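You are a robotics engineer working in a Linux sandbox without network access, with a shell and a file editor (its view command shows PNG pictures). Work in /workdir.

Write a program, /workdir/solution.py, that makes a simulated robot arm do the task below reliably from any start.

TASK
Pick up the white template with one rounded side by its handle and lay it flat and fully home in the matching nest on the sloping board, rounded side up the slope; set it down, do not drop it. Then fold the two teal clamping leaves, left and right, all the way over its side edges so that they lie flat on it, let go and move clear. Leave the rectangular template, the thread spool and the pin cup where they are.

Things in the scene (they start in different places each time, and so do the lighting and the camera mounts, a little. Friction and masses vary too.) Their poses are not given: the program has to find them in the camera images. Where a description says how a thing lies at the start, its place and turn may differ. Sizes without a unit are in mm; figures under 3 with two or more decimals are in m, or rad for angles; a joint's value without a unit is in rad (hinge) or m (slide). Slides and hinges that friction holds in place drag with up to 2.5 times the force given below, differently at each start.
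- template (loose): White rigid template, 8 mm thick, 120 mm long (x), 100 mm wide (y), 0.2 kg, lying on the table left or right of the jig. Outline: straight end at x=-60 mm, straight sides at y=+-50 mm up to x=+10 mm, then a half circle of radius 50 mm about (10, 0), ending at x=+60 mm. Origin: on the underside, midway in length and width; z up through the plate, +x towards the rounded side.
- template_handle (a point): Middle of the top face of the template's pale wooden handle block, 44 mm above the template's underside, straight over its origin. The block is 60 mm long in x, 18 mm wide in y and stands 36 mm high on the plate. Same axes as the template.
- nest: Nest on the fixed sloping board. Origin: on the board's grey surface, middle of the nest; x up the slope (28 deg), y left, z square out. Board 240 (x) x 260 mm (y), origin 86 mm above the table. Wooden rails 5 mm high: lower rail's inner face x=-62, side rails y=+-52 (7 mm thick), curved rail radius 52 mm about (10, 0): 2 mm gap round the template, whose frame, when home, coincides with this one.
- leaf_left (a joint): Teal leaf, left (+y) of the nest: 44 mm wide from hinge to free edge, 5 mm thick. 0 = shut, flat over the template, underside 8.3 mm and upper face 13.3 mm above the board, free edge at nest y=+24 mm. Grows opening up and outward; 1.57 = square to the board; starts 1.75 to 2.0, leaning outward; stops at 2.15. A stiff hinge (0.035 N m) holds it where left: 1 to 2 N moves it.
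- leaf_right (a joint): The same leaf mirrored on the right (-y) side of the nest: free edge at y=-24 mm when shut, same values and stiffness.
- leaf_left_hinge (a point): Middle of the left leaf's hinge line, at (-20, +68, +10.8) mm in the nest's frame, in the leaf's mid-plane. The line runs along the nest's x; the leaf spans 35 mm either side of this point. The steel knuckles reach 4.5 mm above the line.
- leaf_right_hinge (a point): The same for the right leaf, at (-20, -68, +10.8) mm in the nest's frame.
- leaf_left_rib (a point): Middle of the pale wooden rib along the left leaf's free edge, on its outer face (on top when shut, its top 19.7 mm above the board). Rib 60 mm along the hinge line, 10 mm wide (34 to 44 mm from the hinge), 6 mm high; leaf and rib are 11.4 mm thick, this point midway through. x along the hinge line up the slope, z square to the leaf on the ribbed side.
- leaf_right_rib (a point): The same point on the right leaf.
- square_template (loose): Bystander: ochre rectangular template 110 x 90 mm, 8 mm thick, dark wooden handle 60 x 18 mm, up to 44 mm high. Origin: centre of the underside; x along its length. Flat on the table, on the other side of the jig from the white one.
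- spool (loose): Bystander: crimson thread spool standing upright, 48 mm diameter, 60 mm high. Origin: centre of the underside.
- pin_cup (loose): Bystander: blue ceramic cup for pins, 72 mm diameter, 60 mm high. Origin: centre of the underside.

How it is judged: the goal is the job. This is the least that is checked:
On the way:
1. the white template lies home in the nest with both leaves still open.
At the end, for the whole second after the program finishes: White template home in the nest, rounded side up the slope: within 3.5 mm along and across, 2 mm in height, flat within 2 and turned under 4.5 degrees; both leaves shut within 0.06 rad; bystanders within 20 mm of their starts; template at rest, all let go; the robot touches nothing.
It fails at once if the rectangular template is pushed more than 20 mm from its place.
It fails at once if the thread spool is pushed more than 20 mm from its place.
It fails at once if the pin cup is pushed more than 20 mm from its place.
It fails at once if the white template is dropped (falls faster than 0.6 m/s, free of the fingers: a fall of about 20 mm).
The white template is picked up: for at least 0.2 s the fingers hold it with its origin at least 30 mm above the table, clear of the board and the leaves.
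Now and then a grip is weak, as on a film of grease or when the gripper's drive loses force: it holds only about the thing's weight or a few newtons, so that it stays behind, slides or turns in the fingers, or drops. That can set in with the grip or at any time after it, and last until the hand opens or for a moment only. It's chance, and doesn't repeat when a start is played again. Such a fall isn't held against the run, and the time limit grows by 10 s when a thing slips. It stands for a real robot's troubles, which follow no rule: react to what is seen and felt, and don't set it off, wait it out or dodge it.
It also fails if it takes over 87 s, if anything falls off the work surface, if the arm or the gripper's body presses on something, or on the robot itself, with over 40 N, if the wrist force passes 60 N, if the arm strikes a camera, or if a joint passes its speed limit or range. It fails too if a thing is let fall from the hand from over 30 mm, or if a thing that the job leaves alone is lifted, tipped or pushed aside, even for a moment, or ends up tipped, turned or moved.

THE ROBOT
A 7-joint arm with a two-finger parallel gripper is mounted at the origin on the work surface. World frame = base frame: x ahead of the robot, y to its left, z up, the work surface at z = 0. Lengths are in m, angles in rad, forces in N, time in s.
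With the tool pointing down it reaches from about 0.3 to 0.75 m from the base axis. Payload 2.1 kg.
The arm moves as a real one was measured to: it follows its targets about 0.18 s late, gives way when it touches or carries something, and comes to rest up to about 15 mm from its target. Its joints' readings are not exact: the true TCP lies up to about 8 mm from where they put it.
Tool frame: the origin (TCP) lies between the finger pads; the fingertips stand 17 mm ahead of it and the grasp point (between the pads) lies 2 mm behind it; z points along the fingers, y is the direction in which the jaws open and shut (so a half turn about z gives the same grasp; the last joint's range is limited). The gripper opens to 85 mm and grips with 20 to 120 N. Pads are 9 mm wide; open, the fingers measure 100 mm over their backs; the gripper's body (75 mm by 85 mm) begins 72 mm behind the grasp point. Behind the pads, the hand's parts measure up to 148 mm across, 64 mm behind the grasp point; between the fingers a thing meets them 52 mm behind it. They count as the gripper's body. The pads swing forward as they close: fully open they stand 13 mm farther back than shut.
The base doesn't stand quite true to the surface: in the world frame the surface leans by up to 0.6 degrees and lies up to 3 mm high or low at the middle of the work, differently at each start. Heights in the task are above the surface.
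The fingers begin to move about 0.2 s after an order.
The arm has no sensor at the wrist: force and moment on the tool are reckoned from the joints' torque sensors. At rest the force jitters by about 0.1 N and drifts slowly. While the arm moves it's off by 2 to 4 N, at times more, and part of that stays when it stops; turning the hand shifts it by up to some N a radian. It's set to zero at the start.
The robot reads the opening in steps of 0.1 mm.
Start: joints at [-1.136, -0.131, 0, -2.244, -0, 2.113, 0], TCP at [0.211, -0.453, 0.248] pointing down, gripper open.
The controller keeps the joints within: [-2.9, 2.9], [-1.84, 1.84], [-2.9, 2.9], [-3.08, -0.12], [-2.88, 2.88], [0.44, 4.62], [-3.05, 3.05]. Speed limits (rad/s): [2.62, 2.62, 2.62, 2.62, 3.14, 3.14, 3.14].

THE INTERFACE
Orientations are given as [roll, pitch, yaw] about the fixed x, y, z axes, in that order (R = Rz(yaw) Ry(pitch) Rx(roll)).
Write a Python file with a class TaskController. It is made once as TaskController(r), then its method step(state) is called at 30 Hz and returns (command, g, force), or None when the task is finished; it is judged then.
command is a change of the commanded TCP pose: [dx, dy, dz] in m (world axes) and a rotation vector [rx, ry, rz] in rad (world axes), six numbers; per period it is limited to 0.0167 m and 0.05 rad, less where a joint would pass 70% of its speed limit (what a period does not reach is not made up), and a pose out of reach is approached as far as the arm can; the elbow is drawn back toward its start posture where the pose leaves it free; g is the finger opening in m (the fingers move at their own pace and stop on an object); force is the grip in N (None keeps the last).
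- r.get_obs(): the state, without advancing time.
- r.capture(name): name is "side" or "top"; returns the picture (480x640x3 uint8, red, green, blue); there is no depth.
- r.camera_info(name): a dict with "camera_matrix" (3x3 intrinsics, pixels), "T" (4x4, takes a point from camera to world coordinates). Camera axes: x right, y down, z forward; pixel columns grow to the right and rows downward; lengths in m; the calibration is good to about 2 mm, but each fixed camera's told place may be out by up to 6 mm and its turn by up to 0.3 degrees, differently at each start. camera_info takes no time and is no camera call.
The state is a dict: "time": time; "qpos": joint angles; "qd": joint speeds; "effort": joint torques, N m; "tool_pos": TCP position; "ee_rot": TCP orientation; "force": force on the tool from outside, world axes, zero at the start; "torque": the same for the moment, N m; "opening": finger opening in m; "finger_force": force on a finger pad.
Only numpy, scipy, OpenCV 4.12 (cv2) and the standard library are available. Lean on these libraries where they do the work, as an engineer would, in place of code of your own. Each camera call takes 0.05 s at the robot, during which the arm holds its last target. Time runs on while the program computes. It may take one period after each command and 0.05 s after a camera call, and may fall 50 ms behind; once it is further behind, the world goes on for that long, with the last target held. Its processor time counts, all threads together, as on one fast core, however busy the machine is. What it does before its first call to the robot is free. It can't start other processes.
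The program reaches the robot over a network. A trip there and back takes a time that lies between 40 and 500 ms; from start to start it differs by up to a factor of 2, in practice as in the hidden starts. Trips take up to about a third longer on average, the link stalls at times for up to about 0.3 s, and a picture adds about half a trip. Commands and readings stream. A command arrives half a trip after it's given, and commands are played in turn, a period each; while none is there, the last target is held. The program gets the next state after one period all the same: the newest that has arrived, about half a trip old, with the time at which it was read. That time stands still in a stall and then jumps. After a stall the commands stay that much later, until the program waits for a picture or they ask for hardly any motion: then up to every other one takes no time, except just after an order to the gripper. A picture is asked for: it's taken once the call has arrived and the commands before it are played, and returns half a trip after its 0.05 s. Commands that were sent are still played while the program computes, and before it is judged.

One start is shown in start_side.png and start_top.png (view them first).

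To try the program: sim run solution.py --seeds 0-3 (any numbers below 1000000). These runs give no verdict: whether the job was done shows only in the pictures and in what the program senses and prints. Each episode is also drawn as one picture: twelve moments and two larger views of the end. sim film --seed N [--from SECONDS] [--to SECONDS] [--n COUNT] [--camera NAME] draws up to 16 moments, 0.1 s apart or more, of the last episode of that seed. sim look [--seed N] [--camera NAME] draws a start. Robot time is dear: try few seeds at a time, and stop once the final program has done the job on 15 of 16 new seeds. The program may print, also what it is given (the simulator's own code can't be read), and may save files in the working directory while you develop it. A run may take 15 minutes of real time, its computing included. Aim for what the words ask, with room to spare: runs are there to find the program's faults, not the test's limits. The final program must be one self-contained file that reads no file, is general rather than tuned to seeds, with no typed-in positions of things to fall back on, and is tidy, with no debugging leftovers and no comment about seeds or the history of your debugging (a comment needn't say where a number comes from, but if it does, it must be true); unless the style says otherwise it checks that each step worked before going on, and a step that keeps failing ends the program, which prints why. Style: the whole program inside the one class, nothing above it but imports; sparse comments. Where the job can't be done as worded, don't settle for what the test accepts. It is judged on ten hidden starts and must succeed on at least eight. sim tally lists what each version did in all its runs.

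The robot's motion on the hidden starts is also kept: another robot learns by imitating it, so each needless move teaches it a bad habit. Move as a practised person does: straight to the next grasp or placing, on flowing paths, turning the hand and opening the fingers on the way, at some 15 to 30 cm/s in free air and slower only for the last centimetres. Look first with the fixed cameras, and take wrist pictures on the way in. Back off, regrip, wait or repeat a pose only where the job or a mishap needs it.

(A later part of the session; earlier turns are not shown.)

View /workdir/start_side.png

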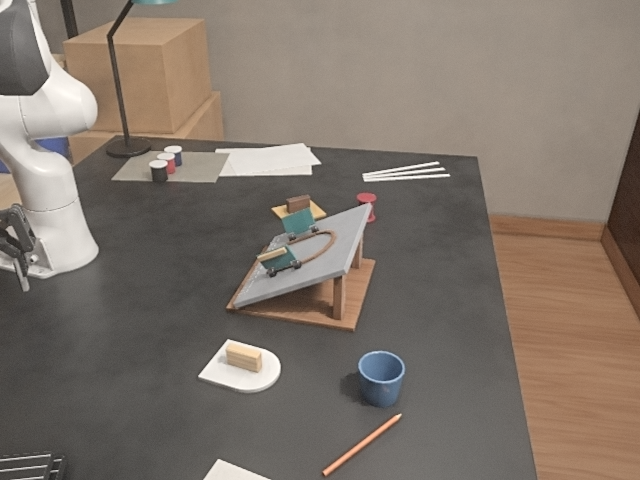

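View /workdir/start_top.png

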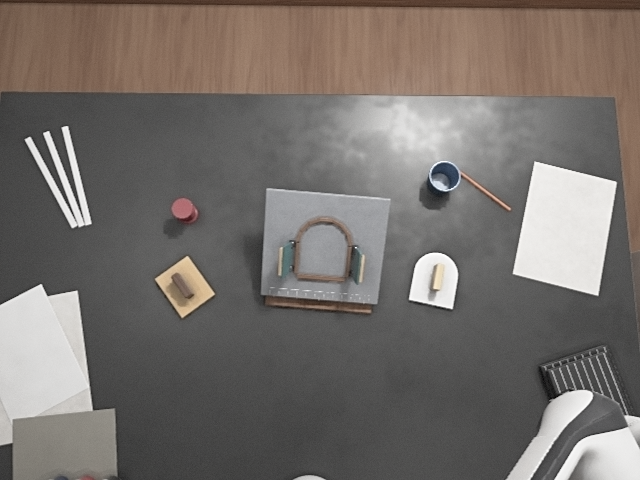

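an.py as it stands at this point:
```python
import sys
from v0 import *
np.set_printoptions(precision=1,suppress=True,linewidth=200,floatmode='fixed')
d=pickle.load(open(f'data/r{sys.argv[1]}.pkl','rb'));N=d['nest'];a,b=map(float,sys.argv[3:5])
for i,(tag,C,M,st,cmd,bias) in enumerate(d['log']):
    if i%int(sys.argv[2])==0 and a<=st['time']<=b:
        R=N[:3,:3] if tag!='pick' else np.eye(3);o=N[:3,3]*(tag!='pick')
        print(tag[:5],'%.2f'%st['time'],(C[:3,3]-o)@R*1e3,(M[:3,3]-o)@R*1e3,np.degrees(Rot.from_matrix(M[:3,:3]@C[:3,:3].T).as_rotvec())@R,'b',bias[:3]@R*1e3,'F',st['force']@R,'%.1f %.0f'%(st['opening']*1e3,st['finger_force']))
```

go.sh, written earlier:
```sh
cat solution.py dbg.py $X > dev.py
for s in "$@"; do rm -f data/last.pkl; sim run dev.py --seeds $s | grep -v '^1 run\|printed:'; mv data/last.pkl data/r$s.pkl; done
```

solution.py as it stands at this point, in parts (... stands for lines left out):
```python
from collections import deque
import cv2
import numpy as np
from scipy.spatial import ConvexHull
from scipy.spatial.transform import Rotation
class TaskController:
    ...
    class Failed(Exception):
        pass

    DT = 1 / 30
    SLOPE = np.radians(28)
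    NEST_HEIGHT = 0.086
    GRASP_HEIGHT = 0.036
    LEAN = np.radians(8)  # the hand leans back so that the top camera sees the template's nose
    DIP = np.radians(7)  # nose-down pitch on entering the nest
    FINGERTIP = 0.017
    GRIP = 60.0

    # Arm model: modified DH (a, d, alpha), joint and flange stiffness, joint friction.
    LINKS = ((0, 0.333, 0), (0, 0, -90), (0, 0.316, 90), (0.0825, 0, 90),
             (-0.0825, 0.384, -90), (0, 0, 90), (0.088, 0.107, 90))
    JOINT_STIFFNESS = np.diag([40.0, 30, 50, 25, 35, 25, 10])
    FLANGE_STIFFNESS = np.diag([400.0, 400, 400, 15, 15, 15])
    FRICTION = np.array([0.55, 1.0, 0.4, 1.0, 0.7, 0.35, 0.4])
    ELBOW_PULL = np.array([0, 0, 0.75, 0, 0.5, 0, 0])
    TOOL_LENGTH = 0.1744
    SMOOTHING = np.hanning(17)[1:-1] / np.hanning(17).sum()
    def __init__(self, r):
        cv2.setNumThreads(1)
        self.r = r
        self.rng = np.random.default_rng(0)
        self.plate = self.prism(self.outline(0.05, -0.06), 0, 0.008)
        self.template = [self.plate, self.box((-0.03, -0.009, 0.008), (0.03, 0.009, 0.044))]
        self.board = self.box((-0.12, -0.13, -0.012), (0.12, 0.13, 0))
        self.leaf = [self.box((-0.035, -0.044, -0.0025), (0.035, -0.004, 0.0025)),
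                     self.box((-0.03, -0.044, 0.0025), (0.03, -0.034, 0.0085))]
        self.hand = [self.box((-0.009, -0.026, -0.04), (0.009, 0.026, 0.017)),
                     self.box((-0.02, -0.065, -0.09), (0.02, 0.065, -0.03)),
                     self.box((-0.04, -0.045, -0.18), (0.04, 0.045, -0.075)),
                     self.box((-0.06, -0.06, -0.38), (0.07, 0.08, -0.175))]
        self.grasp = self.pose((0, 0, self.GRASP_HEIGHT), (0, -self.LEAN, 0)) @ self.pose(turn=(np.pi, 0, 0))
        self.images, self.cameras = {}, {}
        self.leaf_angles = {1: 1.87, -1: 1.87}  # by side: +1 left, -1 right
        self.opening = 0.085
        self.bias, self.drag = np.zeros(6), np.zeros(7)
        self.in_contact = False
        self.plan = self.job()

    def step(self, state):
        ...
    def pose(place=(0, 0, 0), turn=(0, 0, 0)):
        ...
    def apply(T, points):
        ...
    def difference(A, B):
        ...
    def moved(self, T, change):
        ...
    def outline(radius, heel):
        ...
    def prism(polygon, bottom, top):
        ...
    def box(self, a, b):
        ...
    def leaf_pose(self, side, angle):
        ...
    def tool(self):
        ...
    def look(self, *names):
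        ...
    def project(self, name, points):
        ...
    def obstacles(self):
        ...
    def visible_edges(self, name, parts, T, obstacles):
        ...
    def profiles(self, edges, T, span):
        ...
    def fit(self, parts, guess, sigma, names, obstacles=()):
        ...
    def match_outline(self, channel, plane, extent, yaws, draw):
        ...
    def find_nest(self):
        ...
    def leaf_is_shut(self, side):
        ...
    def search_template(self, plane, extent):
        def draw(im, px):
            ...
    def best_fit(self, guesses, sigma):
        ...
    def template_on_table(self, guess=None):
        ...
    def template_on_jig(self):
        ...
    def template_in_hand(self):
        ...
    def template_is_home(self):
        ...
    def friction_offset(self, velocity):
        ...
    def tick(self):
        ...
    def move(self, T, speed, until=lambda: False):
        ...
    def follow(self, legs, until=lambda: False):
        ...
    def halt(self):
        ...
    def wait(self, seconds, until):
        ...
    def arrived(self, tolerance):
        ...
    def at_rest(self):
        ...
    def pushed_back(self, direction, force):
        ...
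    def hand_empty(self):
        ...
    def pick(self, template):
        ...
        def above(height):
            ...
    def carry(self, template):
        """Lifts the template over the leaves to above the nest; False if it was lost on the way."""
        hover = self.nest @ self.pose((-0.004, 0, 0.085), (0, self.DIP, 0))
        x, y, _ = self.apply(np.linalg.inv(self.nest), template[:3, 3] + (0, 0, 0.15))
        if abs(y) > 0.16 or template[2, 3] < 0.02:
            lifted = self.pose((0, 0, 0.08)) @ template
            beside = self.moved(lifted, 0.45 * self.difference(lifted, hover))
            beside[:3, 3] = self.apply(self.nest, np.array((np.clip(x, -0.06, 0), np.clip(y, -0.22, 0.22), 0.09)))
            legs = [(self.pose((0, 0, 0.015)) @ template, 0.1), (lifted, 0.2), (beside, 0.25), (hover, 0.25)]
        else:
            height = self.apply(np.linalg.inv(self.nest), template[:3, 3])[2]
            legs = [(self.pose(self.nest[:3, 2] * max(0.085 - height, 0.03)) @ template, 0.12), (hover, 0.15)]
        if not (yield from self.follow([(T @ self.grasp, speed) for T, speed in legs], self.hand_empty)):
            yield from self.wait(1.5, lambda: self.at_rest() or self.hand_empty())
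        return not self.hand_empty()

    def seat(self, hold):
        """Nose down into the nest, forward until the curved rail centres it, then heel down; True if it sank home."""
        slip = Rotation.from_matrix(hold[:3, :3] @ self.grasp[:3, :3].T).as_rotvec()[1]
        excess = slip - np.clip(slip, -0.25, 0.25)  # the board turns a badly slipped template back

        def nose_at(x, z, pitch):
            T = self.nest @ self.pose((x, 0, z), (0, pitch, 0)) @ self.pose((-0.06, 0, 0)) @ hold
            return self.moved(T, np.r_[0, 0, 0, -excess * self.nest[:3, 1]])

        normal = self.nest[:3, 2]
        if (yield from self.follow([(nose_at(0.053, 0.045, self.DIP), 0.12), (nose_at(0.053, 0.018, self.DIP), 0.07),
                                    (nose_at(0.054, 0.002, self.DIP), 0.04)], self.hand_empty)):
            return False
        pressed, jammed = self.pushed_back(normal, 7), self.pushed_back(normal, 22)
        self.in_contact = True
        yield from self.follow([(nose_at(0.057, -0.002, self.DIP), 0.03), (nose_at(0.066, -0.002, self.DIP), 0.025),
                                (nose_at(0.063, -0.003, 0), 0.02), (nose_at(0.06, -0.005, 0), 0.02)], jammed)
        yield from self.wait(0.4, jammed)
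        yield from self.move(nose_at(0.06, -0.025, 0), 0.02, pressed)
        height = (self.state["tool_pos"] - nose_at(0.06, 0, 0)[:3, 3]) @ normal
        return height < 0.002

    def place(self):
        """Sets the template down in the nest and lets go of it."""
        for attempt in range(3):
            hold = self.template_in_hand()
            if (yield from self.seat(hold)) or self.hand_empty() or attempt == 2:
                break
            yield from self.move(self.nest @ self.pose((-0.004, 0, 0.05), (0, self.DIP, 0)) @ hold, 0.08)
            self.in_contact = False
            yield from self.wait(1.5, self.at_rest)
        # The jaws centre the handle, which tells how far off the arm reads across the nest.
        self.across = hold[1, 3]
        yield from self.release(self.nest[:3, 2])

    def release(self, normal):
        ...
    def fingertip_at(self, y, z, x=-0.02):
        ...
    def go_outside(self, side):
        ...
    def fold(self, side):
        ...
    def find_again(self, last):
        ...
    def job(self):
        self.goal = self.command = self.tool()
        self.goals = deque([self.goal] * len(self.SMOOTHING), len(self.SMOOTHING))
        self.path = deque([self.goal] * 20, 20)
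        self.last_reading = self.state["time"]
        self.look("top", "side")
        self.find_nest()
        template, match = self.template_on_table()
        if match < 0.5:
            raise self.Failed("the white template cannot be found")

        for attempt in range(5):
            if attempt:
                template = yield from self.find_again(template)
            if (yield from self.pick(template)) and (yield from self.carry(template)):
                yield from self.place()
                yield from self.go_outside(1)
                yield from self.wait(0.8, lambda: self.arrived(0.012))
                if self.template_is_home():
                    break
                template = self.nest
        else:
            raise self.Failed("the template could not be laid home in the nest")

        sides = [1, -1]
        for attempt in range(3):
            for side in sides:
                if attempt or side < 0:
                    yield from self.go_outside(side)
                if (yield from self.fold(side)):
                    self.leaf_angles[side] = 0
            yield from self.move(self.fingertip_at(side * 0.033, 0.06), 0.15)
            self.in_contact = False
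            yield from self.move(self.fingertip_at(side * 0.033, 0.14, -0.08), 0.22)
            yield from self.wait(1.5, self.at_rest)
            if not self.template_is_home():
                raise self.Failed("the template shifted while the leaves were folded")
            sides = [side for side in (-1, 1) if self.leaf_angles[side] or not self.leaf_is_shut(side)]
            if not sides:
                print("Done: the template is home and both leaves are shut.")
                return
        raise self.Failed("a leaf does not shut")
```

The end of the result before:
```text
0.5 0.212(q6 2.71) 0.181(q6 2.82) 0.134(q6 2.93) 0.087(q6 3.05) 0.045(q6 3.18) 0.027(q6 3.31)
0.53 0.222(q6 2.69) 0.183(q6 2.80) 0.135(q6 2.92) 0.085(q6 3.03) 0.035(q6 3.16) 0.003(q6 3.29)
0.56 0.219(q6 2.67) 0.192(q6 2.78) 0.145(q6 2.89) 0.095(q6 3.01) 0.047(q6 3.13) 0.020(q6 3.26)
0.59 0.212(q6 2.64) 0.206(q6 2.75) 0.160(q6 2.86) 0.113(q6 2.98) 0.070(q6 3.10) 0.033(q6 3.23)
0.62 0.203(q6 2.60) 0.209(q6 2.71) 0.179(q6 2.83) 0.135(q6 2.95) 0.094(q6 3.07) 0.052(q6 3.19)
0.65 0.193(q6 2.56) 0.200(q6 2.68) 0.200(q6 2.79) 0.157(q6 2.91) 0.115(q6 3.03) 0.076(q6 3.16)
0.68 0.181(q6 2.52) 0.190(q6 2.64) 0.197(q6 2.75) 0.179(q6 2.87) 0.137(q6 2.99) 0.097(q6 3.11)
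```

```bash
cd /workdir; python - <<'E'
s=open('solution.py').read()
s=s.replace("""    LEAN = np.radians(8)  # the hand leans back so that the top camera sees the template's nose
""","")
s=s.replace("""        self.grasp = self.pose((0, 0, self.GRASP_HEIGHT), (0, -self.LEAN, 0)) @ self.pose(turn=(np.pi, 0, 0))
""","")
s=s.replace("""        self.find_nest()
        template, match""","""        self.find_nest()
        # Square to the board the wrist would be near singular, and upright it would hide the nest from above.
        lean = self.SLOPE - np.radians(np.interp(self.nest[0, 3], (0.53, 0.66), (16, 22)))
        self.grasp = self.pose((0, 0, self.GRASP_HEIGHT), (0, lean, 0)) @ self.pose(turn=(np.pi, 0, 0))
        template, match""")
s=s.replace("hover = self.nest @ self.pose((-0.004, 0, 0.085), (0, self.DIP, 0))","hover = self.nest @ self.pose((-0.008, 0, 0.085), (0, -0.04, 0))")
s=s.replace("self.pose((-0.004, 0, 0.05), (0, self.DIP, 0)) @ hold","self.pose((-0.004, 0, 0.05)) @ hold")
s=s.replace("np.clip(slip, -0.25, 0.25)","np.clip(slip, -0.07, 0.25)")
open('solution.py','w').write(s)
E
bash go.sh 6; python an.py 6 4 2 30
```

```text
seed 6: ran (33.24 s, 0.78 s of it while the program computed)
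  peaks (forces smoothed over 0.04 s; joint_speed as a share of its limit): {'wrist_N': 15.96, 'joint_speed': 0.38}
    0.4   table [ 543.0 -353.4    0.1   -0.0    0.0  -12.2] 0.94
    3.9 pick True [-1.5 -1.2 -1.7 -0.4  0.1  0.2] 0.01606 59
    6.6 carry True 0.01606 59
    7.1   fit 1 [-14.2  -2.5  86.5   0.3  -1.6  -0.2] 0.64
    7.1   fit 9 [-14.2  -2.8  86.6   0.3  -1.7  -0.2] 0.67
    7.1   fit 2 [-14.2  -2.7  86.5   0.3  -1.5  -0.2] 0.64
    10.3 seat True hold [-2.1  1.0  5.4  0.1  0.3 -0.0] fk [ 2.0  0.7  0.5 -0.1 -0.1  0.0] [-3.1  0.2  8.3]
    12.6   fit 1 [-1.7 -0.4  0.4  0.5  0.6 -0.1] 0.76
    14.9 fold True [-19.5  42.7  16.9]
    18.4 fold True [-20.4 -45.5  16.8]
    20.4   fit 1 [-1.4 -0.4  0.2  0.9  0.3  0.0] 0.71
    20.4   leaf [-0.2  0.1  0.2  0.3  0.0 -0.0] 0.64
    20.4   leaf [  0.6   0.1   0.2 -22.9   0.0   0.0] 0.60
    24.2 fold True [-17.2  42.5  17.0]
    26.2   fit 1 [-1.6 -0.4  0.2  0.9  0.0  0.1] 0.71
    26.2   leaf [-0.3  0.6  0.3  0.0  0.0 -0.0] 0.70
    26.2   leaf [  0.8   0.1   0.4 -22.1  -0.0   0.0] 0.60
    29.7 fold True [-17.4  42.5  17.0]
    31.8   fit 1 [-1.5 -0.3  0.2  0.8  0.1 -0.0] 0.76
    31.8   leaf [-0.1  0.1  0.3  0.1  0.0 -0.0] 0.66
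    31.8   leaf [  0.8   0.1   0.3 -22.2  -0.0   0.0] 0.64
    Stopped: a leaf does not shut
seed 6 drawn, picture: /workdir/pics/film_18_6.png
pick 2.11 [ 526.2 -358.5  125.9] [ 481.4 -364.2  171.8] [-1.4 -1.6 -7.6] b [ 0.5 -2.0 -0.6] F [-2.8  1.3  0.8] 54.0 0
pick 2.24 [ 538.1 -354.9  107.2] [ 503.8 -358.8  154.0] [-1.2 -1.5 -6.1] b [ 0.4 -2.4 -0.6] F [-3.0  0.2  0.7] 54.0 0
pick 2.38 [ 542.6 -353.5   90.2] [ 520.1 -354.4  133.6] [-0.7 -1.1 -4.1] b [ 0.5 -2.7 -0.8] F [-2.9  0.0  0.4] 54.0 0
pick 2.51 [ 543.0 -353.4   74.9] [ 532.3 -351.2  113.6] [-0.1 -0.4 -2.1] b [ 0.6 -3.0 -0.8] F [-1.5 -0.8  0.8] 54.0 0
pick 2.64 [ 543.0 -353.4   62.9] [ 539.7 -349.6   94.6] [ 0.2 -0.0 -1.0] b [ 0.9 -3.4 -0.8] F [-1.3  0.7  1.2] 54.0 0
pick 2.77 [ 543.0 -353.4   54.1] [ 541.1 -349.1   76.9] [ 0.3  0.1 -0.5] b [ 1.1 -3.9 -0.7] F [-3.2 -0.6  1.0] 54.0 0
pick 2.91 [ 543.0 -353.4   46.1] [ 540.8 -350.1   63.4] [ 0.4  0.2 -0.3] b [ 1.3 -4.3 -0.8] F [-2.3  0.3  1.6] 54.0 0
pick 3.04 [ 543.0 -353.4   39.6] [ 540.3 -351.7   54.0] [ 0.3  0.2 -0.2] b [ 1.7 -4.7 -0.8] F [-2.0  0.5  1.2] 54.0 0
pick 3.17 [ 543.0 -353.4   36.5] [ 540.3 -352.9   46.9] [ 0.1  0.3 -0.1] b [ 2.2 -4.8 -0.9] F [-2.0 -0.3  1.6] 54.0 0
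pick 3.31 [ 543.0 -353.4   36.1] [ 540.4 -353.7   40.6] [-0.1  0.3  0.1] b [ 2.6 -4.8 -0.8] F [-1.2 -0.9  1.0] 54.0 0
pick 3.44 [ 543.0 -353.4   36.1] [ 540.5 -353.8   35.8] [-0.2  0.3  0.2] b [ 2.6 -4.8 -0.8] F [-1.9 -0.6  0.6] 54.0 0
pick 3.58 [ 543.0 -353.4   36.1] [ 540.7 -353.8   34.2] [-0.3  0.3  0.2] b [ 2.6 -4.8 -0.8] F [-1.6 -0.7  0.9] 54.0 0
pick 3.71 [ 543.0 -353.4   36.1] [ 540.9 -353.8   34.0] [-0.3  0.3  0.2] b [ 2.6 -4.8 -0.8] F [-1.9 -0.9  0.8] 46.9 0
pick 3.84 [ 543.0 -353.4   36.1] [ 540.9 -353.9   33.8] [-0.3  0.3  0.2] b [ 2.6 -4.8 -0.8] F [-1.9 -1.0  0.7] 26.9 0
carry 3.98 [ -19.4 -335.1  -46.1] [ -21.5 -335.9  -47.0] [-0.2  0.2  0.3] b [ 2.4 -4.6 -2.0] F [-2.2 -0.1 -0.3] 16.1 59
carry 4.11 [ -18.4 -335.1  -44.2] [ -21.9 -335.9  -47.1] [-0.2  0.2  0.3] b [ 2.9 -4.4 -1.8] F [-2.2 -0.2 -0.3] 16.1 59
carry 4.24 [ -14.3 -335.1  -36.4] [ -22.0 -335.9  -47.1] [-0.2  0.2  0.3] b [ 3.5 -4.2 -1.6] F [-1.7 -0.3  0.2] 16.1 59
carry 4.38 [  -5.6 -335.1  -20.2] [ -21.8 -335.7  -46.9] [-0.2  0.2  0.2] b [ 4.0 -4.1 -1.4] F [-2.6 -0.2 -0.9] 16.1 59
carry 4.51 [   5.6 -334.5    1.5] [ -19.8 -335.7  -43.7] [-0.2  0.2  0.2] b [ 4.3 -4.0 -1.4] F [-3.2 -1.4 -2.4] 16.1 59
carry 4.64 [  13.9 -327.5   24.3] [ -13.7 -335.6  -32.3] [-0.2  1.1 -0.1] b [ 4.4 -3.9 -1.5] F [-4.7 -0.6 -1.9] 16.1 59
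carry 4.78 [  15.7 -308.9   46.8] [  -2.3 -335.7  -12.5] [-0.4  3.2 -0.8] b [ 4.4 -3.9 -1.6] F [-4.4 -1.4 -0.3] 16.1 59
carry 4.91 [  14.0 -283.8   69.1] [  13.8 -333.9   10.3] [-0.6  5.2 -1.5] b [ 4.4 -3.8 -1.5] F [-3.3 -0.9 -0.3] 16.1 59
carry 5.04 [  12.0 -258.1   91.4] [  26.9 -323.8   31.4] [-0.6  6.4 -1.9] b [ 3.9 -3.7 -1.3] F [-2.5 -1.6 -0.8] 16.1 59
carry 5.17 [   9.9 -231.6  111.3] [  32.8 -303.1   51.1] [-0.3  6.9 -2.1] b [ 3.3 -3.7 -1.3] F [-2.4 -2.0 -1.5] 16.1 59
carry 5.31 [   7.4 -201.9  122.1] [  33.7 -276.5   72.1] [-0.0  7.0 -2.1] b [ 2.5 -3.7 -1.3] F [-3.8 -0.6  0.0] 16.1 59
carry 5.44 [   4.7 -168.9  123.9] [  31.5 -248.2   93.8] [ 0.1  6.9 -2.1] b [ 1.7 -3.8 -1.1] F [-2.3 -1.1  0.4] 16.1 59
carry 5.58 [   1.9 -135.2  123.4] [  27.3 -217.9  110.9] [ 0.2  6.7 -1.9] b [ 0.9 -4.0 -1.0] F [-2.0 -3.4  1.2] 16.1 59
carry 5.71 [  -1.0 -101.4  122.8] [  21.4 -184.0  118.1] [ 0.3  6.6 -1.5] b [ 0.2 -4.0 -0.7] F [-2.8 -0.7  0.9] 16.1 59
carry 5.84 [ -3.8 -67.6 122.2] [  14.5 -147.9  117.3] [ 0.4  6.8 -1.2] b [-0.3 -4.2 -0.5] F [-2.4 -1.3 -0.1] 16.1 59
carry 5.97 [ -6.5 -34.5 121.6] [   8.0 -112.3  114.6] [ 0.4  6.9 -1.1] b [-0.6 -4.1 -0.2] F [-3.4 -0.0 -0.5] 16.1 59
carry 6.11 [ -8.6 -10.0 121.1] [  2.6 -77.8 113.1] [ 0.5  6.3 -0.9] b [-0.9 -4.1  0.2] F [-3.8 -1.2  0.5] 16.1 59
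carry 6.24 [ -9.4  -0.8 121.0] [ -2.0 -44.3 113.1] [ 0.5  4.5 -0.3] b [-1.1 -4.0  0.5] F [-2.4  0.3  0.4] 16.1 59
carry 6.38 [ -9.4   0.0 121.0] [ -7.0 -15.8 114.0] [0.5 2.4 0.3] b [-1.2 -3.9  0.9] F [-4.4  0.1 -0.4] 16.1 59
carry 6.51 [ -9.4   0.0 121.0] [-11.8  -1.2 115.6] [0.5 1.3 0.5] b [-1.0 -3.9  1.6] F [-4.4  0.2 -0.6] 16.1 59
seat 6.64 [ -9.4  -0.0 121.0] [-13.1  -3.8 117.2] [ 0.2  0.5 -0.2] b [-0.3 -3.9  2.5] F [-4.1 -0.9 -1.1] 16.1 59
seat 7.60 [ -9.1  -0.0 119.3] [-13.1  -3.4 117.2] [ 0.2  0.1 -0.2] b [ 0.6 -3.9  3.3] F [-3.4 -0.0 -0.8] 16.1 59
seat 7.73 [ -7.4  -0.2 111.6] [-13.0  -3.4 117.3] [ 0.3 -1.7 -0.2] b [ 1.4 -3.5  4.1] F [-3.4  0.2 -0.8] 16.1 59
seat 7.87 [-4.4 -0.6 98.0] [-13.0  -3.6 117.4] [ 0.2 -4.8 -0.1] b [ 2.2 -2.8  4.6] F [-3.6  0.3 -0.5] 16.1 59
seat 8.00 [-1.9 -0.8 84.4] [-13.5  -3.9 116.2] [ 0.0 -6.4  0.0] b [ 3.1 -2.1  4.8] F [-3.5 -0.2  0.4] 16.1 59
seat 8.13 [-1.0 -0.9 73.6] [-11.9  -3.8 110.6] [-0.2 -5.1  0.2] b [ 3.8 -1.6  4.8] F [-4.7 -1.3  1.7] 16.1 59
seat 8.27 [-0.9 -1.0 64.6] [-7.6 -3.8 99.7] [-0.2 -2.7  0.2] b [ 4.2 -1.2  4.7] F [-3.5  0.1  0.0] 16.1 59
seat 8.40 [-0.8 -1.0 56.6] [-2.9 -4.0 85.7] [-0.1 -1.4  0.0] b [ 4.4 -0.7  4.7] F [-3.1 -0.5  0.9] 16.1 59
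seat 8.53 [-0.6 -1.0 50.2] [-2.2 -3.2 72.7] [ 0.1 -0.6 -0.1] b [ 4.6 -0.3  4.7] F [-3.0 -0.3  1.0] 16.1 59
seat 8.67 [-0.2 -1.0 44.9] [-2.0 -1.8 62.4] [ 0.1 -0.5 -0.1] b [ 4.6 -0.2  4.7] F [-3.9  0.4  0.6] 16.1 59
seat 8.80 [ 0.7 -1.0 40.1] [-1.9 -0.9 55.1] [ 0.1 -0.4 -0.1] b [ 4.6 -0.2  4.7] F [-3.8 -0.3  0.8] 16.1 59
seat 8.93 [ 2.7 -1.0 36.9] [-1.2 -0.5 49.6] [ 0.1 -0.4 -0.1] b [ 4.6 -0.2  4.7] F [-3.4 -0.7  1.1] 16.1 59
seat 9.07 [ 5.6 -1.0 35.7] [-0.3 -0.5 45.0] [ 0.1 -0.4 -0.1] b [ 4.6 -0.2  4.7] F [-3.0  0.3  0.4] 16.1 59
seat 9.20 [ 8.7 -1.0 35.4] [ 1.1 -0.5 41.3] [ 0.1 -0.3 -0.1] b [ 4.6 -0.2  4.7] F [-4.1 -1.1 -0.1] 16.1 59
seat 9.33 [10.6 -1.0 34.9] [ 3.8 -0.4 38.9] [ 0.2  0.1 -0.2] b [ 4.6 -0.2  4.7] F [-3.7 -2.1 -0.6] 16.1 59
seat 9.47 [10.2 -1.0 33.5] [ 7.1 -0.2 37.9] [ 0.2  1.3 -0.2] b [ 4.6 -0.2  4.7] F [-5.6 -2.3  0.9] 16.1 59
seat 9.60 [ 8.5 -1.0 31.6] [ 7.0 -0.1 37.7] [ 0.1  3.0 -0.1] b [ 4.6 -0.2  4.7] F [-5.8 -2.2  2.4] 16.1 59
seat 9.73 [ 6.7 -1.0 29.6] [ 6.7 -0.0 36.9] [ 0.0  4.3 -0.1] b [ 4.6 -0.2  4.7] F [-7.0 -1.5  5.2] 16.1 59
seat 9.87 [ 4.7 -1.0 27.8] [ 5.9 -0.0 35.4] [-0.1  4.1 -0.1] b [ 4.6 -0.2  4.7] F [-6.2 -0.4  3.7] 16.1 59
seat 10.00 [ 2.9 -1.0 26.3] [ 4.9 -0.0 33.3] [-0.2  2.7  0.0] b [ 4.6 -0.2  4.7] F [-6.0  1.2  4.4] 16.1 59
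seat 10.13 [ 2.0 -1.0 25.7] [ 4.0 -0.1 31.5] [-0.2  1.1  0.0] b [ 4.6 -0.2  4.7] F [-4.8  1.0  6.2] 16.1 59
seat 10.27 [ 1.9 -1.0 25.6] [ 3.8 -0.2 31.1] [-0.1  0.1  0.0] b [ 4.6 -0.2  4.7] F [-3.3  0.3  7.8] 16.1 60
relea 10.40 [ 1.9 -1.0 25.7] [ 3.8 -0.2 31.1] [-0.1 -0.2  0.0] b [ 4.6 -0.2  4.7] F [-3.2 -0.0  8.6] 16.1 60
relea 10.53 [ 1.9 -1.0 26.9] [ 3.8 -0.2 31.1] [-0.1 -0.2  0.1] b [ 4.6 -0.2  4.7] F [-3.2 -0.1  8.7] 16.1 60
relea 10.67 [ 1.9 -1.0 28.5] [ 3.6 -0.1 31.2] [-0.1 -0.2  0.1] b [ 4.6 -0.2  4.7] F [-2.7  0.1  2.8] 18.5 0
go_ou 10.80 [ 1.8 -1.0 29.5] [ 3.8 -0.6 31.1] [-0.1 -0.2  0.0] b [ 4.6 -0.2  4.7] F [-2.7  0.2  2.9] 38.3 0
go_ou 10.93 [ 0.7 -1.0 34.8] [ 4.0 -1.2 31.3] [-0.2 -0.3 -0.0] b [ 4.6 -0.2  4.7] F [-3.1 -0.2  2.3] 42.0 0
go_ou 11.07 [-2.1 -1.0 49.0] [ 4.7 -1.4 32.0] [-0.2 -0.4 -0.0] b [ 4.6 -0.2  4.7] F [-3.3 -0.4  2.0] 42.0 0
go_ou 11.20 [-6.0  0.4 67.4] [ 5.8 -1.1 34.1] [-0.3 -0.7 -0.2] b [ 3.8 -0.2  4.5] F [-2.1 -0.6  0.4] 42.0 0
go_ou 11.33 [-10.1  10.2  82.1] [ 4.9 -0.7 41.6] [-0.3 -0.8 -0.3] b [ 3.1 -0.2  4.3] F [-2.0 -0.9  0.2] 42.0 0
go_ou 11.47 [-14.1  31.5  90.3] [ 2.9  0.7 56.4] [-0.3 -0.6 -0.4] b [ 2.5 -0.3  4.2] F [-2.1 -0.3  0.5] 42.0 0
go_ou 11.60 [-16.4  57.6  93.0] [ 0.2  6.4 74.2] [-0.3 -0.5  0.2] b [ 1.8 -0.6  4.0] F [-2.2 -2.3 -0.1] 42.0 0
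go_ou 11.73 [-16.8  83.6  92.3] [-4.0 22.6 88.4] [-0.1 -0.6  0.3] b [ 1.2 -0.8  4.0] F [-2.0 -1.2  1.5] 29.8 0
go_ou 11.87 [-16.9 103.1  91.2] [-9.2 49.3 95.7] [ 0.3 -0.5  0.3] b [ 0.7 -0.7  3.9] F [-3.6 -2.6  1.1] 9.8 0
go_ou 12.00 [-16.9 110.4  90.7] [-14.0  76.4  97.1] [ 0.4 -0.5  0.5] b [ 0.4 -0.7  3.7] F [-3.1 -0.1  1.8] 0.0 0
go_ou 12.13 [-16.9 111.0  90.7] [-17.8  97.7  96.7] [ 0.4 -0.5  0.5] b [ 0.4 -0.6  3.3] F [-3.3 -1.2  0.7] 0.0 0
fold 12.69 [-16.9 111.1  89.9] [-17.9 111.9  92.6] [ 0.3 -0.3 -0.1] b [ 0.6 -0.8  3.0] F [-1.9 -2.5  2.5] 0.0 0
fold 12.82 [-16.9 111.4  83.7] [-17.9 111.9  92.6] [ 0.3 -0.3 -0.1] b [ 0.8 -1.0  2.7] F [-1.9 -2.2  2.3] 0.0 0
fold 12.96 [-16.9 111.8  70.9] [-17.7 111.2  92.3] [ 0.2 -0.3 -0.1] b [ 1.0 -1.1  2.3] F [-1.7 -1.6  2.2] 0.0 0
fold 13.09 [-16.9 108.8  59.3] [-17.6 109.8  89.7] [-0.1 -0.3 -0.0] b [ 1.2 -1.0  2.2] F [-2.5 -1.5  1.8] 0.0 0
fold 13.22 [-16.9  99.2  54.6] [-17.1 108.8  81.8] [-0.3 -0.4  0.1] b [ 1.2 -0.7  2.1] F [-1.2 -0.8  2.3] 0.0 0
fold 13.36 [-16.9  86.0  53.7] [-17.5 106.0  69.5] [-0.3 -0.2  0.1] b [ 1.3 -0.1  2.0] F [-2.2 -0.5  1.8] 0.0 0
fold 13.49 [-16.9  72.6  53.2] [-19.7  99.6  58.7] [-0.2  0.1 -0.5] b [1.6 0.4 1.5] F [-2.6  0.3  0.4] 0.0 0
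fold 13.62 [-16.9  60.4  52.4] [-18.7  92.5  55.5] [-0.1  0.0 -0.4] b [1.9 0.4 1.2] F [-3.7  2.1  3.7] -0.0 1
fold 13.76 [-16.9  50.2  51.1] [-16.9  83.1  54.6] [-0.0  0.1 -0.3] b [2.0 0.4 1.1] F [-3.6  3.4  5.6] -0.0 2
fold 13.89 [-16.9  42.1  48.8] [-16.4  71.4  53.8] [-0.0  0.2 -0.3] b [2.0 0.4 1.0] F [-3.0  1.6  2.2] -0.0 1
fold 14.03 [-16.9  36.4  45.1] [-16.3  60.7  52.4] [ 0.1  0.1 -0.2] b [2.0 0.4 1.0] F [-2.8  4.0 -2.2] -0.0 2
fold 14.16 [-16.9  33.6  41.2] [-16.3  54.9  50.2] [ 0.3  0.0 -0.1] b [2.0 0.4 1.0] F [-2.7  4.9  0.3] -0.0 2
fold 14.29 [-16.9  32.9  37.7] [-16.4  50.0  46.8] [ 0.4 -0.1 -0.0] b [2.0 0.4 1.0] F [-1.8  5.4  0.3] -0.0 2
fold 14.43 [-16.9  32.8  34.3] [-16.5  47.0  43.3] [ 0.4 -0.2  0.0] b [2.0 0.4 1.0] F [-2.4  4.8  2.1] -0.0 2
fold 14.56 [-16.9  32.8  31.0] [-16.5  45.2  40.4] [ 0.4 -0.2 -0.2] b [2.0 0.4 1.0] F [-2.6  3.8  3.0] -0.0 2
fold 14.69 [-16.9  32.7  27.6] [-16.5  43.8  37.7] [ 0.4 -0.1 -0.4] b [2.0 0.4 1.0] F [-2.3  3.3  3.5] -0.0 2
fold 14.82 [-16.9  32.6  24.3] [-16.4  42.8  34.9] [ 0.3 -0.1 -0.4] b [2.0 0.4 1.0] F [-2.4  2.8  4.7] -0.0 2
go_ou 14.96 [-16.8  32.6  23.9] [-16.3  42.6  33.6] [ 0.3 -0.2 -0.4] b [2.0 0.4 1.0] F [-4.8  3.4 16.2] -0.0 7
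go_ou 15.09 [-16.1  32.6  29.3] [-16.3  42.7  33.6] [ 0.3 -0.2 -0.3] b [2.0 0.4 1.0] F [-4.8  2.8 15.9] -0.0 7
go_ou 15.22 [-14.1  32.6  43.7] [-16.3  42.7  33.6] [ 0.3 -0.2 -0.3] b [2.0 0.4 1.0] F [-4.7  2.9 15.7] -0.0 6
go_ou 15.36 [-11.6  32.0  62.6] [-16.3  42.5  34.1] [ 0.3 -0.1 -0.2] b [ 2.0 -1.1  0.4] F [-2.1  3.6  2.3] -0.0 2
go_ou 15.49 [-10.4  24.9  78.1] [-16.2  42.7  35.8] [ 0.3  0.0 -0.0] b [ 2.1 -2.5  0.4] F [-2.7  4.8 -3.3] -0.0 2
go_ou 15.62 [-11.6   5.8  86.4] [-15.8  45.1  43.7] [0.4 0.6 0.1] b [ 2.2 -3.6  0.4] F [-4.4 10.3 -9.2] -0.0 5
go_ou 15.76 [-14.1 -19.8  90.6] [-12.8  43.9  56.9] [0.4 0.8 0.3] b [ 2.4 -4.9  0.4] F [-3.6  4.1 -0.9] -0.0 0
go_ou 15.89 [-16.1 -46.1  93.1] [-4.9 16.3 75.2] [-0.3  0.2 -0.1] b [ 2.1 -5.0  0.7] F [-2.0  0.4  0.8] 0.0 0
fold 16.02 [-16.8 -72.7  93.0] [ -3.2 -17.3  87.5] [-0.7 -0.4 -0.4] b [ 1.5 -4.8  1.0] F [-2.1 -0.6  2.0] 0.0 0
fold 16.16 [-16.9 -96.8  90.0] [ -7.7 -46.4  92.1] [-0.7 -0.6 -0.6] b [ 0.9 -4.8  1.0] F [-2.4 -0.3  2.8] 0.0 0
fold 16.29 [ -16.9 -110.7   81.2] [-12.3 -71.8  92.9] [-0.6 -0.4 -0.6] b [ 0.6 -4.8  1.1] F [-3.0 -0.6  0.5] 0.0 0
fold 16.43 [ -16.9 -113.5   67.5] [-16.0 -94.3  93.1] [-0.4 -0.4 -0.6] b [ 0.5 -4.9  1.0] F [-2.1 -0.3  0.7] 0.0 0
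fold 16.56 [ -16.9 -108.9   57.5] [ -18.4 -110.6   88.9] [-0.2 -0.3 -0.6] b [ 0.6 -4.7  0.6] F [-2.6  0.4  1.3] 0.0 0
fold 16.69 [-16.9 -98.0  54.2] [ -18.5 -116.9   78.6] [-0.0 -0.2 -0.5] b [ 0.8 -4.2  0.3] F [-1.6 -1.2  1.3] 0.0 0
fold 16.82 [-16.9 -84.6  53.6] [ -19.4 -115.9   65.5] [-0.1 -0.0 -0.4] b [ 1.1 -3.7  0.2] F [-2.4 -2.2  1.7] 0.0 0
fold 16.96 [-16.9 -71.3  53.0] [ -21.3 -107.5   55.7] [-0.1  0.2  0.3] b [ 1.6 -3.5  0.3] F [-3.1 -1.2  1.0] 0.0 0
fold 17.09 [-16.9 -59.5  52.1] [-19.6 -94.7  53.1] [0.0 0.2 0.5] b [ 2.1 -3.5  0.5] F [-3.5 -4.4  4.3] -0.0 2
fold 17.23 [-16.9 -49.9  50.7] [-18.3 -86.7  53.6] [-0.2  0.3  0.5] b [ 2.3 -3.5  0.5] F [-6.8 -5.9 11.6] -0.0 5
fold 17.36 [-16.9 -42.3  48.0] [-18.0 -77.2  54.8] [-0.2  0.3  0.5] b [ 2.4 -3.5  0.5] F [-3.9 -4.1  3.4] -0.0 2
fold 17.49 [-16.9 -37.3  44.1] [-17.8 -64.6  53.5] [-0.1  0.3  0.4] b [ 2.4 -3.5  0.5] F [-2.4 -5.0 -2.3] -0.0 2
fold 17.62 [-16.9 -35.2  40.3] [-17.8 -56.9  49.6] [-0.3  0.1  0.3] b [ 2.4 -3.5  0.5] F [-3.8 -5.0  1.3] -0.0 2
fold 17.76 [-16.9 -34.8  36.8] [-17.9 -52.3  46.3] [-0.3 -0.0  0.2] b [ 2.4 -3.5  0.5] F [-3.5 -4.4  2.7] -0.0 1
fold 17.89 [-16.9 -34.7  33.5] [-17.6 -48.9  43.5] [-0.3 -0.0  0.2] b [ 2.4 -3.5  0.5] F [-2.8 -3.9  2.5] -0.0 1
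fold 18.02 [-16.9 -34.6  30.2] [-17.4 -47.3  40.6] [-0.2  0.0  0.4] b [ 2.4 -3.5  0.5] F [-4.0 -3.7  3.0] -0.0 1
fold 18.16 [-16.9 -34.6  26.8] [-17.4 -46.3  37.6] [-0.2  0.0  0.5] b [ 2.4 -3.5  0.5] F [-4.0 -3.9  3.9] -0.0 1
fold 18.29 [-16.9 -34.5  23.5] [-17.4 -45.5  34.5] [-0.2  0.0  0.6] b [ 2.4 -3.5  0.5] F [-3.2 -3.2  5.4] -0.0 1
fold 18.43 [-16.9 -34.5  23.1] [-17.2 -45.4  33.5] [-0.2  0.0  0.6] b [ 2.4 -3.5  0.5] F [-6.6 -3.4 16.7] -0.0 7
fold 18.56 [-16.9 -34.4  28.4] [-17.2 -45.4  33.5] [-0.2 -0.0  0.5] b [ 2.4 -3.5  0.5] F [-6.2 -3.3 17.0] -0.0 7
fold 18.69 [-16.9 -34.3  42.7] [-17.2 -45.4  33.5] [-0.2 -0.0  0.5] b [ 2.4 -3.5  0.5] F [-6.3 -3.2 17.0] -0.0 7
fold 18.82 [-17.8 -34.1  62.1] [-17.3 -45.3  34.0] [-0.2  0.0  0.5] b [ 2.5 -1.3 -0.5] F [-3.5 -3.0  4.2] -0.0 1
fold 18.96 [-24.3 -34.0  83.0] [-16.0 -42.7  36.3] [-0.1  0.0  0.3] b [ 2.5  0.2 -0.6] F [-2.8 -0.9  0.9] 0.0 0
fold 19.09 [-38.4 -34.0 105.3] [-14.1 -39.3  46.7] [0.1 0.1 0.2] b [ 2.3  0.8 -0.6] F [-2.0  0.4 -1.0] 0.0 0
fold 19.23 [-55.3 -34.0 128.0] [-14.8 -36.8  65.2] [0.2 0.2 0.1] b [ 2.0  1.0 -0.7] F [-1.2 -0.1 -0.0] 0.0 0
fold 19.36 [-69.4 -34.0 146.8] [-22.7 -34.8  87.7] [0.4 0.3 0.1] b [ 1.8  1.1 -0.7] F [-1.3 -0.5  0.6] 0.0 0
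fold 19.49 [-75.9 -34.0 155.5] [-37.3 -33.4 111.1] [0.5 0.4 0.0] b [ 1.5  1.1 -0.7] F [-2.2 -0.8  0.2] 0.0 0
fold 19.62 [-76.9 -34.0 156.7] [-53.5 -32.4 132.9] [0.6 0.5 0.0] b [ 1.3  1.1 -0.8] F [-1.7 -0.6  0.9] 0.0 0
fold 19.76 [-76.9 -34.0 156.7] [-65.4 -31.5 148.8] [0.6 0.2 0.0] b [ 0.9  0.8 -1.2] F [-1.3 -0.8  2.5] 0.0 0
fold 19.89 [-76.9 -34.0 156.7] [-71.7 -31.3 155.8] [ 0.6 -0.1  0.1] b [ 0.3  0.3 -1.6] F [-1.5  0.2  2.2] 0.0 0
go_ou 20.52 [-76.8 -34.0 156.6] [-78.1 -31.6 155.4] [ 0.5  0.2 -0.0] b [ 0.2 -0.2 -1.6] F [-1.3  0.7  1.9] 0.0 0
go_ou 20.65 [-74.3 -34.0 154.0] [-78.1 -31.6 155.4] [ 0.5  0.2 -0.0] b [ 0.5 -0.7 -1.4] F [-1.3  0.6  1.9] 0.0 0
go_ou 20.78 [-65.9 -34.0 144.8] [-78.1 -31.6 155.4] [ 0.5  0.2 -0.0] b [ 0.8 -1.2 -1.1] F [-1.2  0.7  2.0] 0.0 0
go_ou 20.92 [-53.1 -34.0 130.8] [-76.7 -31.7 154.8] [ 0.5 -0.1 -0.0] b [ 1.0 -1.7 -0.9] F [-2.6  0.2  1.8] 0.0 0
go_ou 21.05 [-39.5 -34.0 116.0] [-70.8 -32.4 150.5] [ 0.4 -0.6 -0.0] b [ 1.0 -2.0 -0.8] F [-4.0 -1.5  1.6] 0.0 0
go_ou 21.18 [-26.0 -33.8 101.3] [-60.3 -33.8 141.6] [ 0.3 -0.9  0.0] b [ 0.9 -2.1 -0.9] F [-3.9 -0.3  1.6] 0.0 0
go_ou 21.32 [-15.3 -29.1  89.9] [-47.5 -35.3 128.6] [ 0.1 -0.9  0.0] b [ 0.7 -2.0 -1.0] F [-2.4 -1.1  1.5] 0.0 0
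go_ou 21.45 [-11.7 -13.1  86.7] [-34.3 -36.2 113.3] [-0.0 -0.7  0.2] b [ 0.6 -1.9 -1.1] F [-3.9 -0.6  2.8] 0.0 0
go_ou 21.58 [-13.5  11.6  89.7] [-22.7 -33.6  98.3] [-0.1 -0.4  0.1] b [ 0.5 -1.8 -1.2] F [-1.8 -0.9  1.6] 0.0 0
go_ou 21.72 [-15.7  37.7  92.7] [-16.4 -22.5  87.5] [-0.4  0.1 -0.0] b [ 0.7 -1.9 -1.2] F [-2.1 -2.8  1.5] 0.0 0
go_ou 21.85 [-16.7  64.2  93.2] [-16.4  -0.4  85.4] [-0.5  0.2  0.2] b [ 1.0 -2.0 -1.1] F [-2.3 -1.3 -0.3] 0.0 0
fold 21.98 [-16.9  89.6  91.1] [-17.6  28.5  87.3] [-0.3  0.1  0.4] b [ 1.2 -2.0 -0.9] F [-2.1 -1.2  0.4] 0.0 0
fold 22.12 [-16.9 106.5  84.0] [-20.4  56.3  89.7] [-0.1  0.1  0.5] b [ 1.4 -1.9 -0.6] F [-3.0 -0.8  1.1] 0.0 0
fold 22.25 [-16.9 111.7  71.0] [-20.1  80.6  91.7] [-0.2 -0.3  0.6] b [ 1.6 -1.8 -0.5] F [-2.7 -1.1  1.8] 0.0 0
fold 22.38 [-16.9 108.8  59.3] [-17.5  99.7  89.3] [-0.4 -0.6  0.6] b [ 1.7 -1.9 -0.6] F [-2.7 -0.9  1.9] 0.0 0
fold 22.52 [-16.9  99.2  54.6] [-17.4 108.0  80.3] [-0.6 -0.3  0.5] b [ 1.7 -1.9 -0.5] F [-3.5  0.0  1.4] 0.0 0
fold 22.65 [-16.9  86.0  53.7] [-17.9 108.2  67.2] [-0.6 -0.0  0.4] b [ 1.8 -1.6 -0.5] F [-2.9  0.9  0.1] 0.0 0
fold 22.78 [-16.9  72.6  53.2] [-19.8 101.4  56.1] [-0.6  0.3 -0.4] b [ 2.2 -1.3 -0.7] F [-2.6  1.4  1.5] 0.0 0
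fold 22.92 [-16.9  60.4  52.4] [-18.6  89.2  52.0] [-0.7  0.3 -0.5] b [ 2.5 -1.2 -0.6] F [-2.2  0.1  2.2] 0.0 0
fold 23.05 [-16.9  50.2  51.1] [-15.3  75.9  50.8] [-0.6  0.3 -0.6] b [ 2.5 -1.2 -0.3] F [-1.8  0.2  1.8] 0.0 0
fold 23.18 [-16.9  42.1  48.8] [-13.8  63.2  49.6] [-0.5  0.3 -0.7] b [ 2.2 -1.2 -0.0] F [-2.0 -0.7  1.5] 0.0 0
fold 23.32 [-16.9  36.4  45.1] [-13.7  52.3  48.4] [-0.4  0.2 -0.6] b [ 2.2 -1.2 -0.0] F [-2.8 -1.1  1.3] 0.0 0
fold 23.45 [-16.9  33.6  41.2] [-14.0  47.7  47.0] [-0.1  0.1 -0.4] b [ 2.2 -1.2 -0.0] F [-1.9  2.3  2.5] -0.0 1
fold 23.58 [-16.9  32.9  37.7] [-14.1  46.1  45.1] [ 0.2 -0.0 -0.2] b [ 2.2 -1.2 -0.0] F [-2.2  3.7  2.1] -0.0 2
fold 23.72 [-16.9  32.8  34.3] [-14.2  44.5  42.2] [ 0.3 -0.2 -0.1] b [ 2.2 -1.2 -0.0] F [-2.0  3.7  2.6] -0.0 2
fold 23.85 [-16.9  32.8  31.0] [-14.2  43.3  39.3] [ 0.3 -0.3 -0.3] b [ 2.2 -1.2 -0.0] F [-1.8  4.2  1.9] -0.0 2
fold 23.98 [-16.9  32.7  27.6] [-14.2  42.5  36.6] [ 0.3 -0.4 -0.4] b [ 2.2 -1.2 -0.0] F [-2.2  3.1  1.7] -0.0 2
fold 24.12 [-16.9  32.6  24.3] [-14.2  42.4  34.4] [ 0.3 -0.3 -0.5] b [ 2.2 -1.2 -0.0] F [-1.8  2.7  4.6] -0.0 2
fold 24.25 [-16.9  32.6  23.9] [-14.1  42.4  33.8] [ 0.3 -0.4 -0.4] b [ 2.2 -1.2 -0.0] F [-3.4  2.4 11.0] -0.0 5
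fold 24.38 [-16.9  32.5  29.2] [-14.2  42.4  33.8] [ 0.3 -0.4 -0.4] b [ 2.2 -1.2 -0.0] F [-3.2  2.5 11.2] -0.0 5
fold 24.52 [-16.9  32.4  43.3] [-14.2  42.4  33.8] [ 0.3 -0.4 -0.4] b [ 2.2 -1.2 -0.0] F [-3.2  2.3 11.3] -0.0 5
fold 24.65 [-17.8  32.2  62.4] [-14.1  42.4  34.0] [ 0.3 -0.3 -0.3] b [ 1.7 -3.2 -0.9] F [-2.1  3.3  2.7] -0.0 4
fold 24.78 [-24.3  32.1  83.1] [-14.1  42.5  35.3] [ 0.3 -0.2 -0.1] b [ 1.3 -4.7 -0.8] F [-1.7  4.5 -3.7] -0.0 3
fold 24.92 [-38.4  32.0 105.3] [-14.0  44.9  42.8] [ 0.4 -0.0  0.1] b [ 1.0 -5.8 -0.8] F [-1.0  9.3 -9.4] -0.0 5
fold 25.05 [-55.3  32.0 128.0] [-16.6  45.1  58.6] [0.3 0.3 0.2] b [ 0.8 -6.9 -0.8] F [-1.3  1.1  0.5] -0.0 0
fold 25.18 [-69.4  32.0 146.8] [-23.8  34.3  84.1] [-0.3  0.6 -0.0] b [ 0.8 -7.3 -0.8] F [-0.6 -0.3  1.4] 0.0 0
fold 25.32 [-75.9  32.0 155.5] [-37.4  28.6 110.8] [-0.7  0.6 -0.1] b [ 0.7 -7.2 -1.0] F [-1.9  0.4  1.1] 0.0 0
fold 25.45 [-76.9  32.0 156.7] [-53.5  25.4 133.7] [-0.9  0.6 -0.1] b [ 0.4 -6.9 -1.0] F [-2.3  0.1  0.2] 0.0 0
fold 25.58 [-76.9  32.0 156.7] [-65.9  24.6 149.2] [-0.9  0.3 -0.1] b [ 0.0 -6.1 -1.4] F [-1.6  0.7  0.8] 0.0 0
fold 25.72 [-76.9  32.0 156.7] [-72.6  24.7 155.6] [-0.8  0.0 -0.0] b [-0.5 -4.6 -1.7] F [-2.1 -0.3  1.0] 0.0 0
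go_ou 26.34 [-76.8  32.0 156.6] [-78.8  26.8 155.3] [-0.6  0.3  0.0] b [-0.5 -3.3 -1.7] F [-2.1 -1.3  0.8] 0.0 0
go_ou 26.48 [-74.3  32.0 154.0] [-78.8  26.8 155.3] [-0.6  0.3  0.0] b [-0.0 -2.2 -1.4] F [-2.2 -1.3  0.9] 0.0 0
go_ou 26.61 [-65.9  32.0 144.8] [-78.8  26.9 155.3] [-0.6  0.3  0.0] b [ 0.4 -1.1 -1.1] F [-2.1 -1.2  1.0] 0.0 0
go_ou 26.74 [-53.1  32.0 130.8] [-77.1  27.4 154.7] [-0.5 -0.0  0.1] b [ 0.7 -0.1 -0.8] F [-2.3 -1.2  1.3] 0.0 0
go_ou 26.88 [-39.5  32.0 116.0] [-71.0  28.9 150.5] [-0.3 -0.6  0.1] b [ 0.7  0.6 -0.7] F [-3.5  0.1  2.6] 0.0 0
go_ou 27.01 [-26.0  32.2 101.4] [-60.6  31.4 141.5] [-0.1 -0.9  0.2] b [ 0.6  0.7 -0.8] F [-3.4 -1.0  1.6] 0.0 0
go_ou 27.14 [-16.5  35.3  91.7] [-47.8  33.4 128.6] [ 0.1 -0.9  0.1] b [ 0.5  0.7 -0.8] F [-2.4 -0.6  1.5] 0.0 0
go_ou 27.27 [-15.0  48.1  91.2] [-34.7  34.4 113.4] [ 0.2 -0.7 -0.0] b [ 0.3  0.5 -1.0] F [-2.3  0.1  1.2] 0.0 0
fold 27.41 [-16.6  71.1  92.7] [-23.9  36.0  99.0] [ 0.3 -0.3 -0.1] b [ 0.3  0.2 -1.0] F [-2.0 -0.6  1.7] 0.0 0
fold 27.54 [-16.9  94.9  90.0] [-18.7  41.7  90.2] [ 0.4  0.1 -0.1] b [ 0.7 -0.2 -1.1] F [-2.1 -1.2  0.8] 0.0 0
fold 27.68 [-16.9 108.7  81.2] [-17.1  59.5  89.1] [0.6 0.1 0.1] b [ 0.9 -0.3 -0.9] F [-2.9 -2.8  0.4] 0.0 0
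fold 27.81 [-16.9 111.6  67.5] [-16.7  85.0  89.4] [ 0.8 -0.2  0.4] b [ 1.0 -0.4 -0.7] F [-3.2 -0.6  2.0] 0.0 0
fold 27.94 [-16.9 107.0  57.5] [-17.7 104.4  86.0] [ 0.7 -0.2  0.6] b [ 1.0 -0.5 -0.6] F [-2.7 -0.6  2.2] 0.0 0
fold 28.07 [-16.9  96.1  54.2] [-18.2 111.0  76.5] [ 0.5 -0.1  0.5] b [ 1.1 -0.5 -0.6] F [-2.5 -0.9  2.7] 0.0 0
fold 28.21 [-16.9  82.7  53.6] [-19.2 109.4  63.8] [0.5 0.1 0.3] b [ 1.4 -0.4 -0.5] F [-2.0  0.7  2.0] 0.0 0
fold 28.34 [-16.9  69.4  53.0] [-20.9 100.7  54.4] [ 0.4  0.3 -0.3] b [ 1.9 -0.3 -0.6] F [-1.8  1.9  0.6] 0.0 0
fold 28.48 [-16.9  57.6  52.1] [-18.4  87.2  51.8] [ 0.1  0.3 -0.4] b [ 2.3 -0.5 -0.4] F [-2.9  0.5 -0.2] 0.0 0
fold 28.61 [-16.9  48.0  50.7] [-15.4  73.4  50.6] [-0.0  0.2 -0.5] b [ 2.2 -0.6 -0.1] F [-2.0 -0.7  1.1] 0.0 0
fold 28.74 [-16.9  40.4  48.0] [-14.1  60.9  49.4] [-0.1  0.2 -0.5] b [ 2.1 -0.7  0.1] F [-3.2 -0.7  0.2] 0.0 0
fold 28.88 [-16.9  35.4  44.1] [-14.0  50.5  48.3] [-0.1  0.2 -0.5] b [ 2.1 -0.7  0.1] F [-2.9 -0.7  1.1] 0.0 0
fold 29.01 [-16.9  33.3  40.3] [-14.2  47.1  46.9] [ 0.2 -0.0 -0.3] b [ 2.1 -0.7  0.1] F [-3.1  1.8  1.8] -0.0 1
fold 29.14 [-16.9  32.9  36.8] [-14.3  45.6  44.8] [ 0.4 -0.1 -0.2] b [ 2.1 -0.7  0.1] F [-2.9  2.2  1.3] -0.0 2
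fold 29.27 [-16.9  32.8  33.5] [-14.4  44.1  42.0] [ 0.5 -0.3 -0.0] b [ 2.1 -0.7  0.1] F [-2.7  2.4  2.0] -0.0 2
fold 29.41 [-16.9  32.7  30.2] [-14.4  43.0  39.1] [ 0.5 -0.4 -0.2] b [ 2.1 -0.7  0.1] F [-2.7  3.0  2.9] -0.0 2
fold 29.54 [-16.9  32.7  26.8] [-14.4  42.3  36.3] [ 0.5 -0.4 -0.3] b [ 2.1 -0.7  0.1] F [-2.3  3.2  4.2] -0.0 2
fold 29.68 [-16.9  32.6  23.5] [-14.4  42.3  34.3] [ 0.5 -0.4 -0.3] b [ 2.1 -0.7  0.1] F [-2.3  3.5  4.4] -0.0 2
fold 29.81 [-16.9  32.6  23.1] [-14.4  42.3  33.7] [ 0.5 -0.4 -0.3] b [ 2.1 -0.7  0.1] F [-3.7  2.7 12.1] -0.0 6
fold 29.94 [-16.9  32.5  28.4] [-14.4  42.3  33.7] [ 0.5 -0.4 -0.3] b [ 2.1 -0.7  0.1] F [-3.7  2.7 12.4] -0.0 6
```

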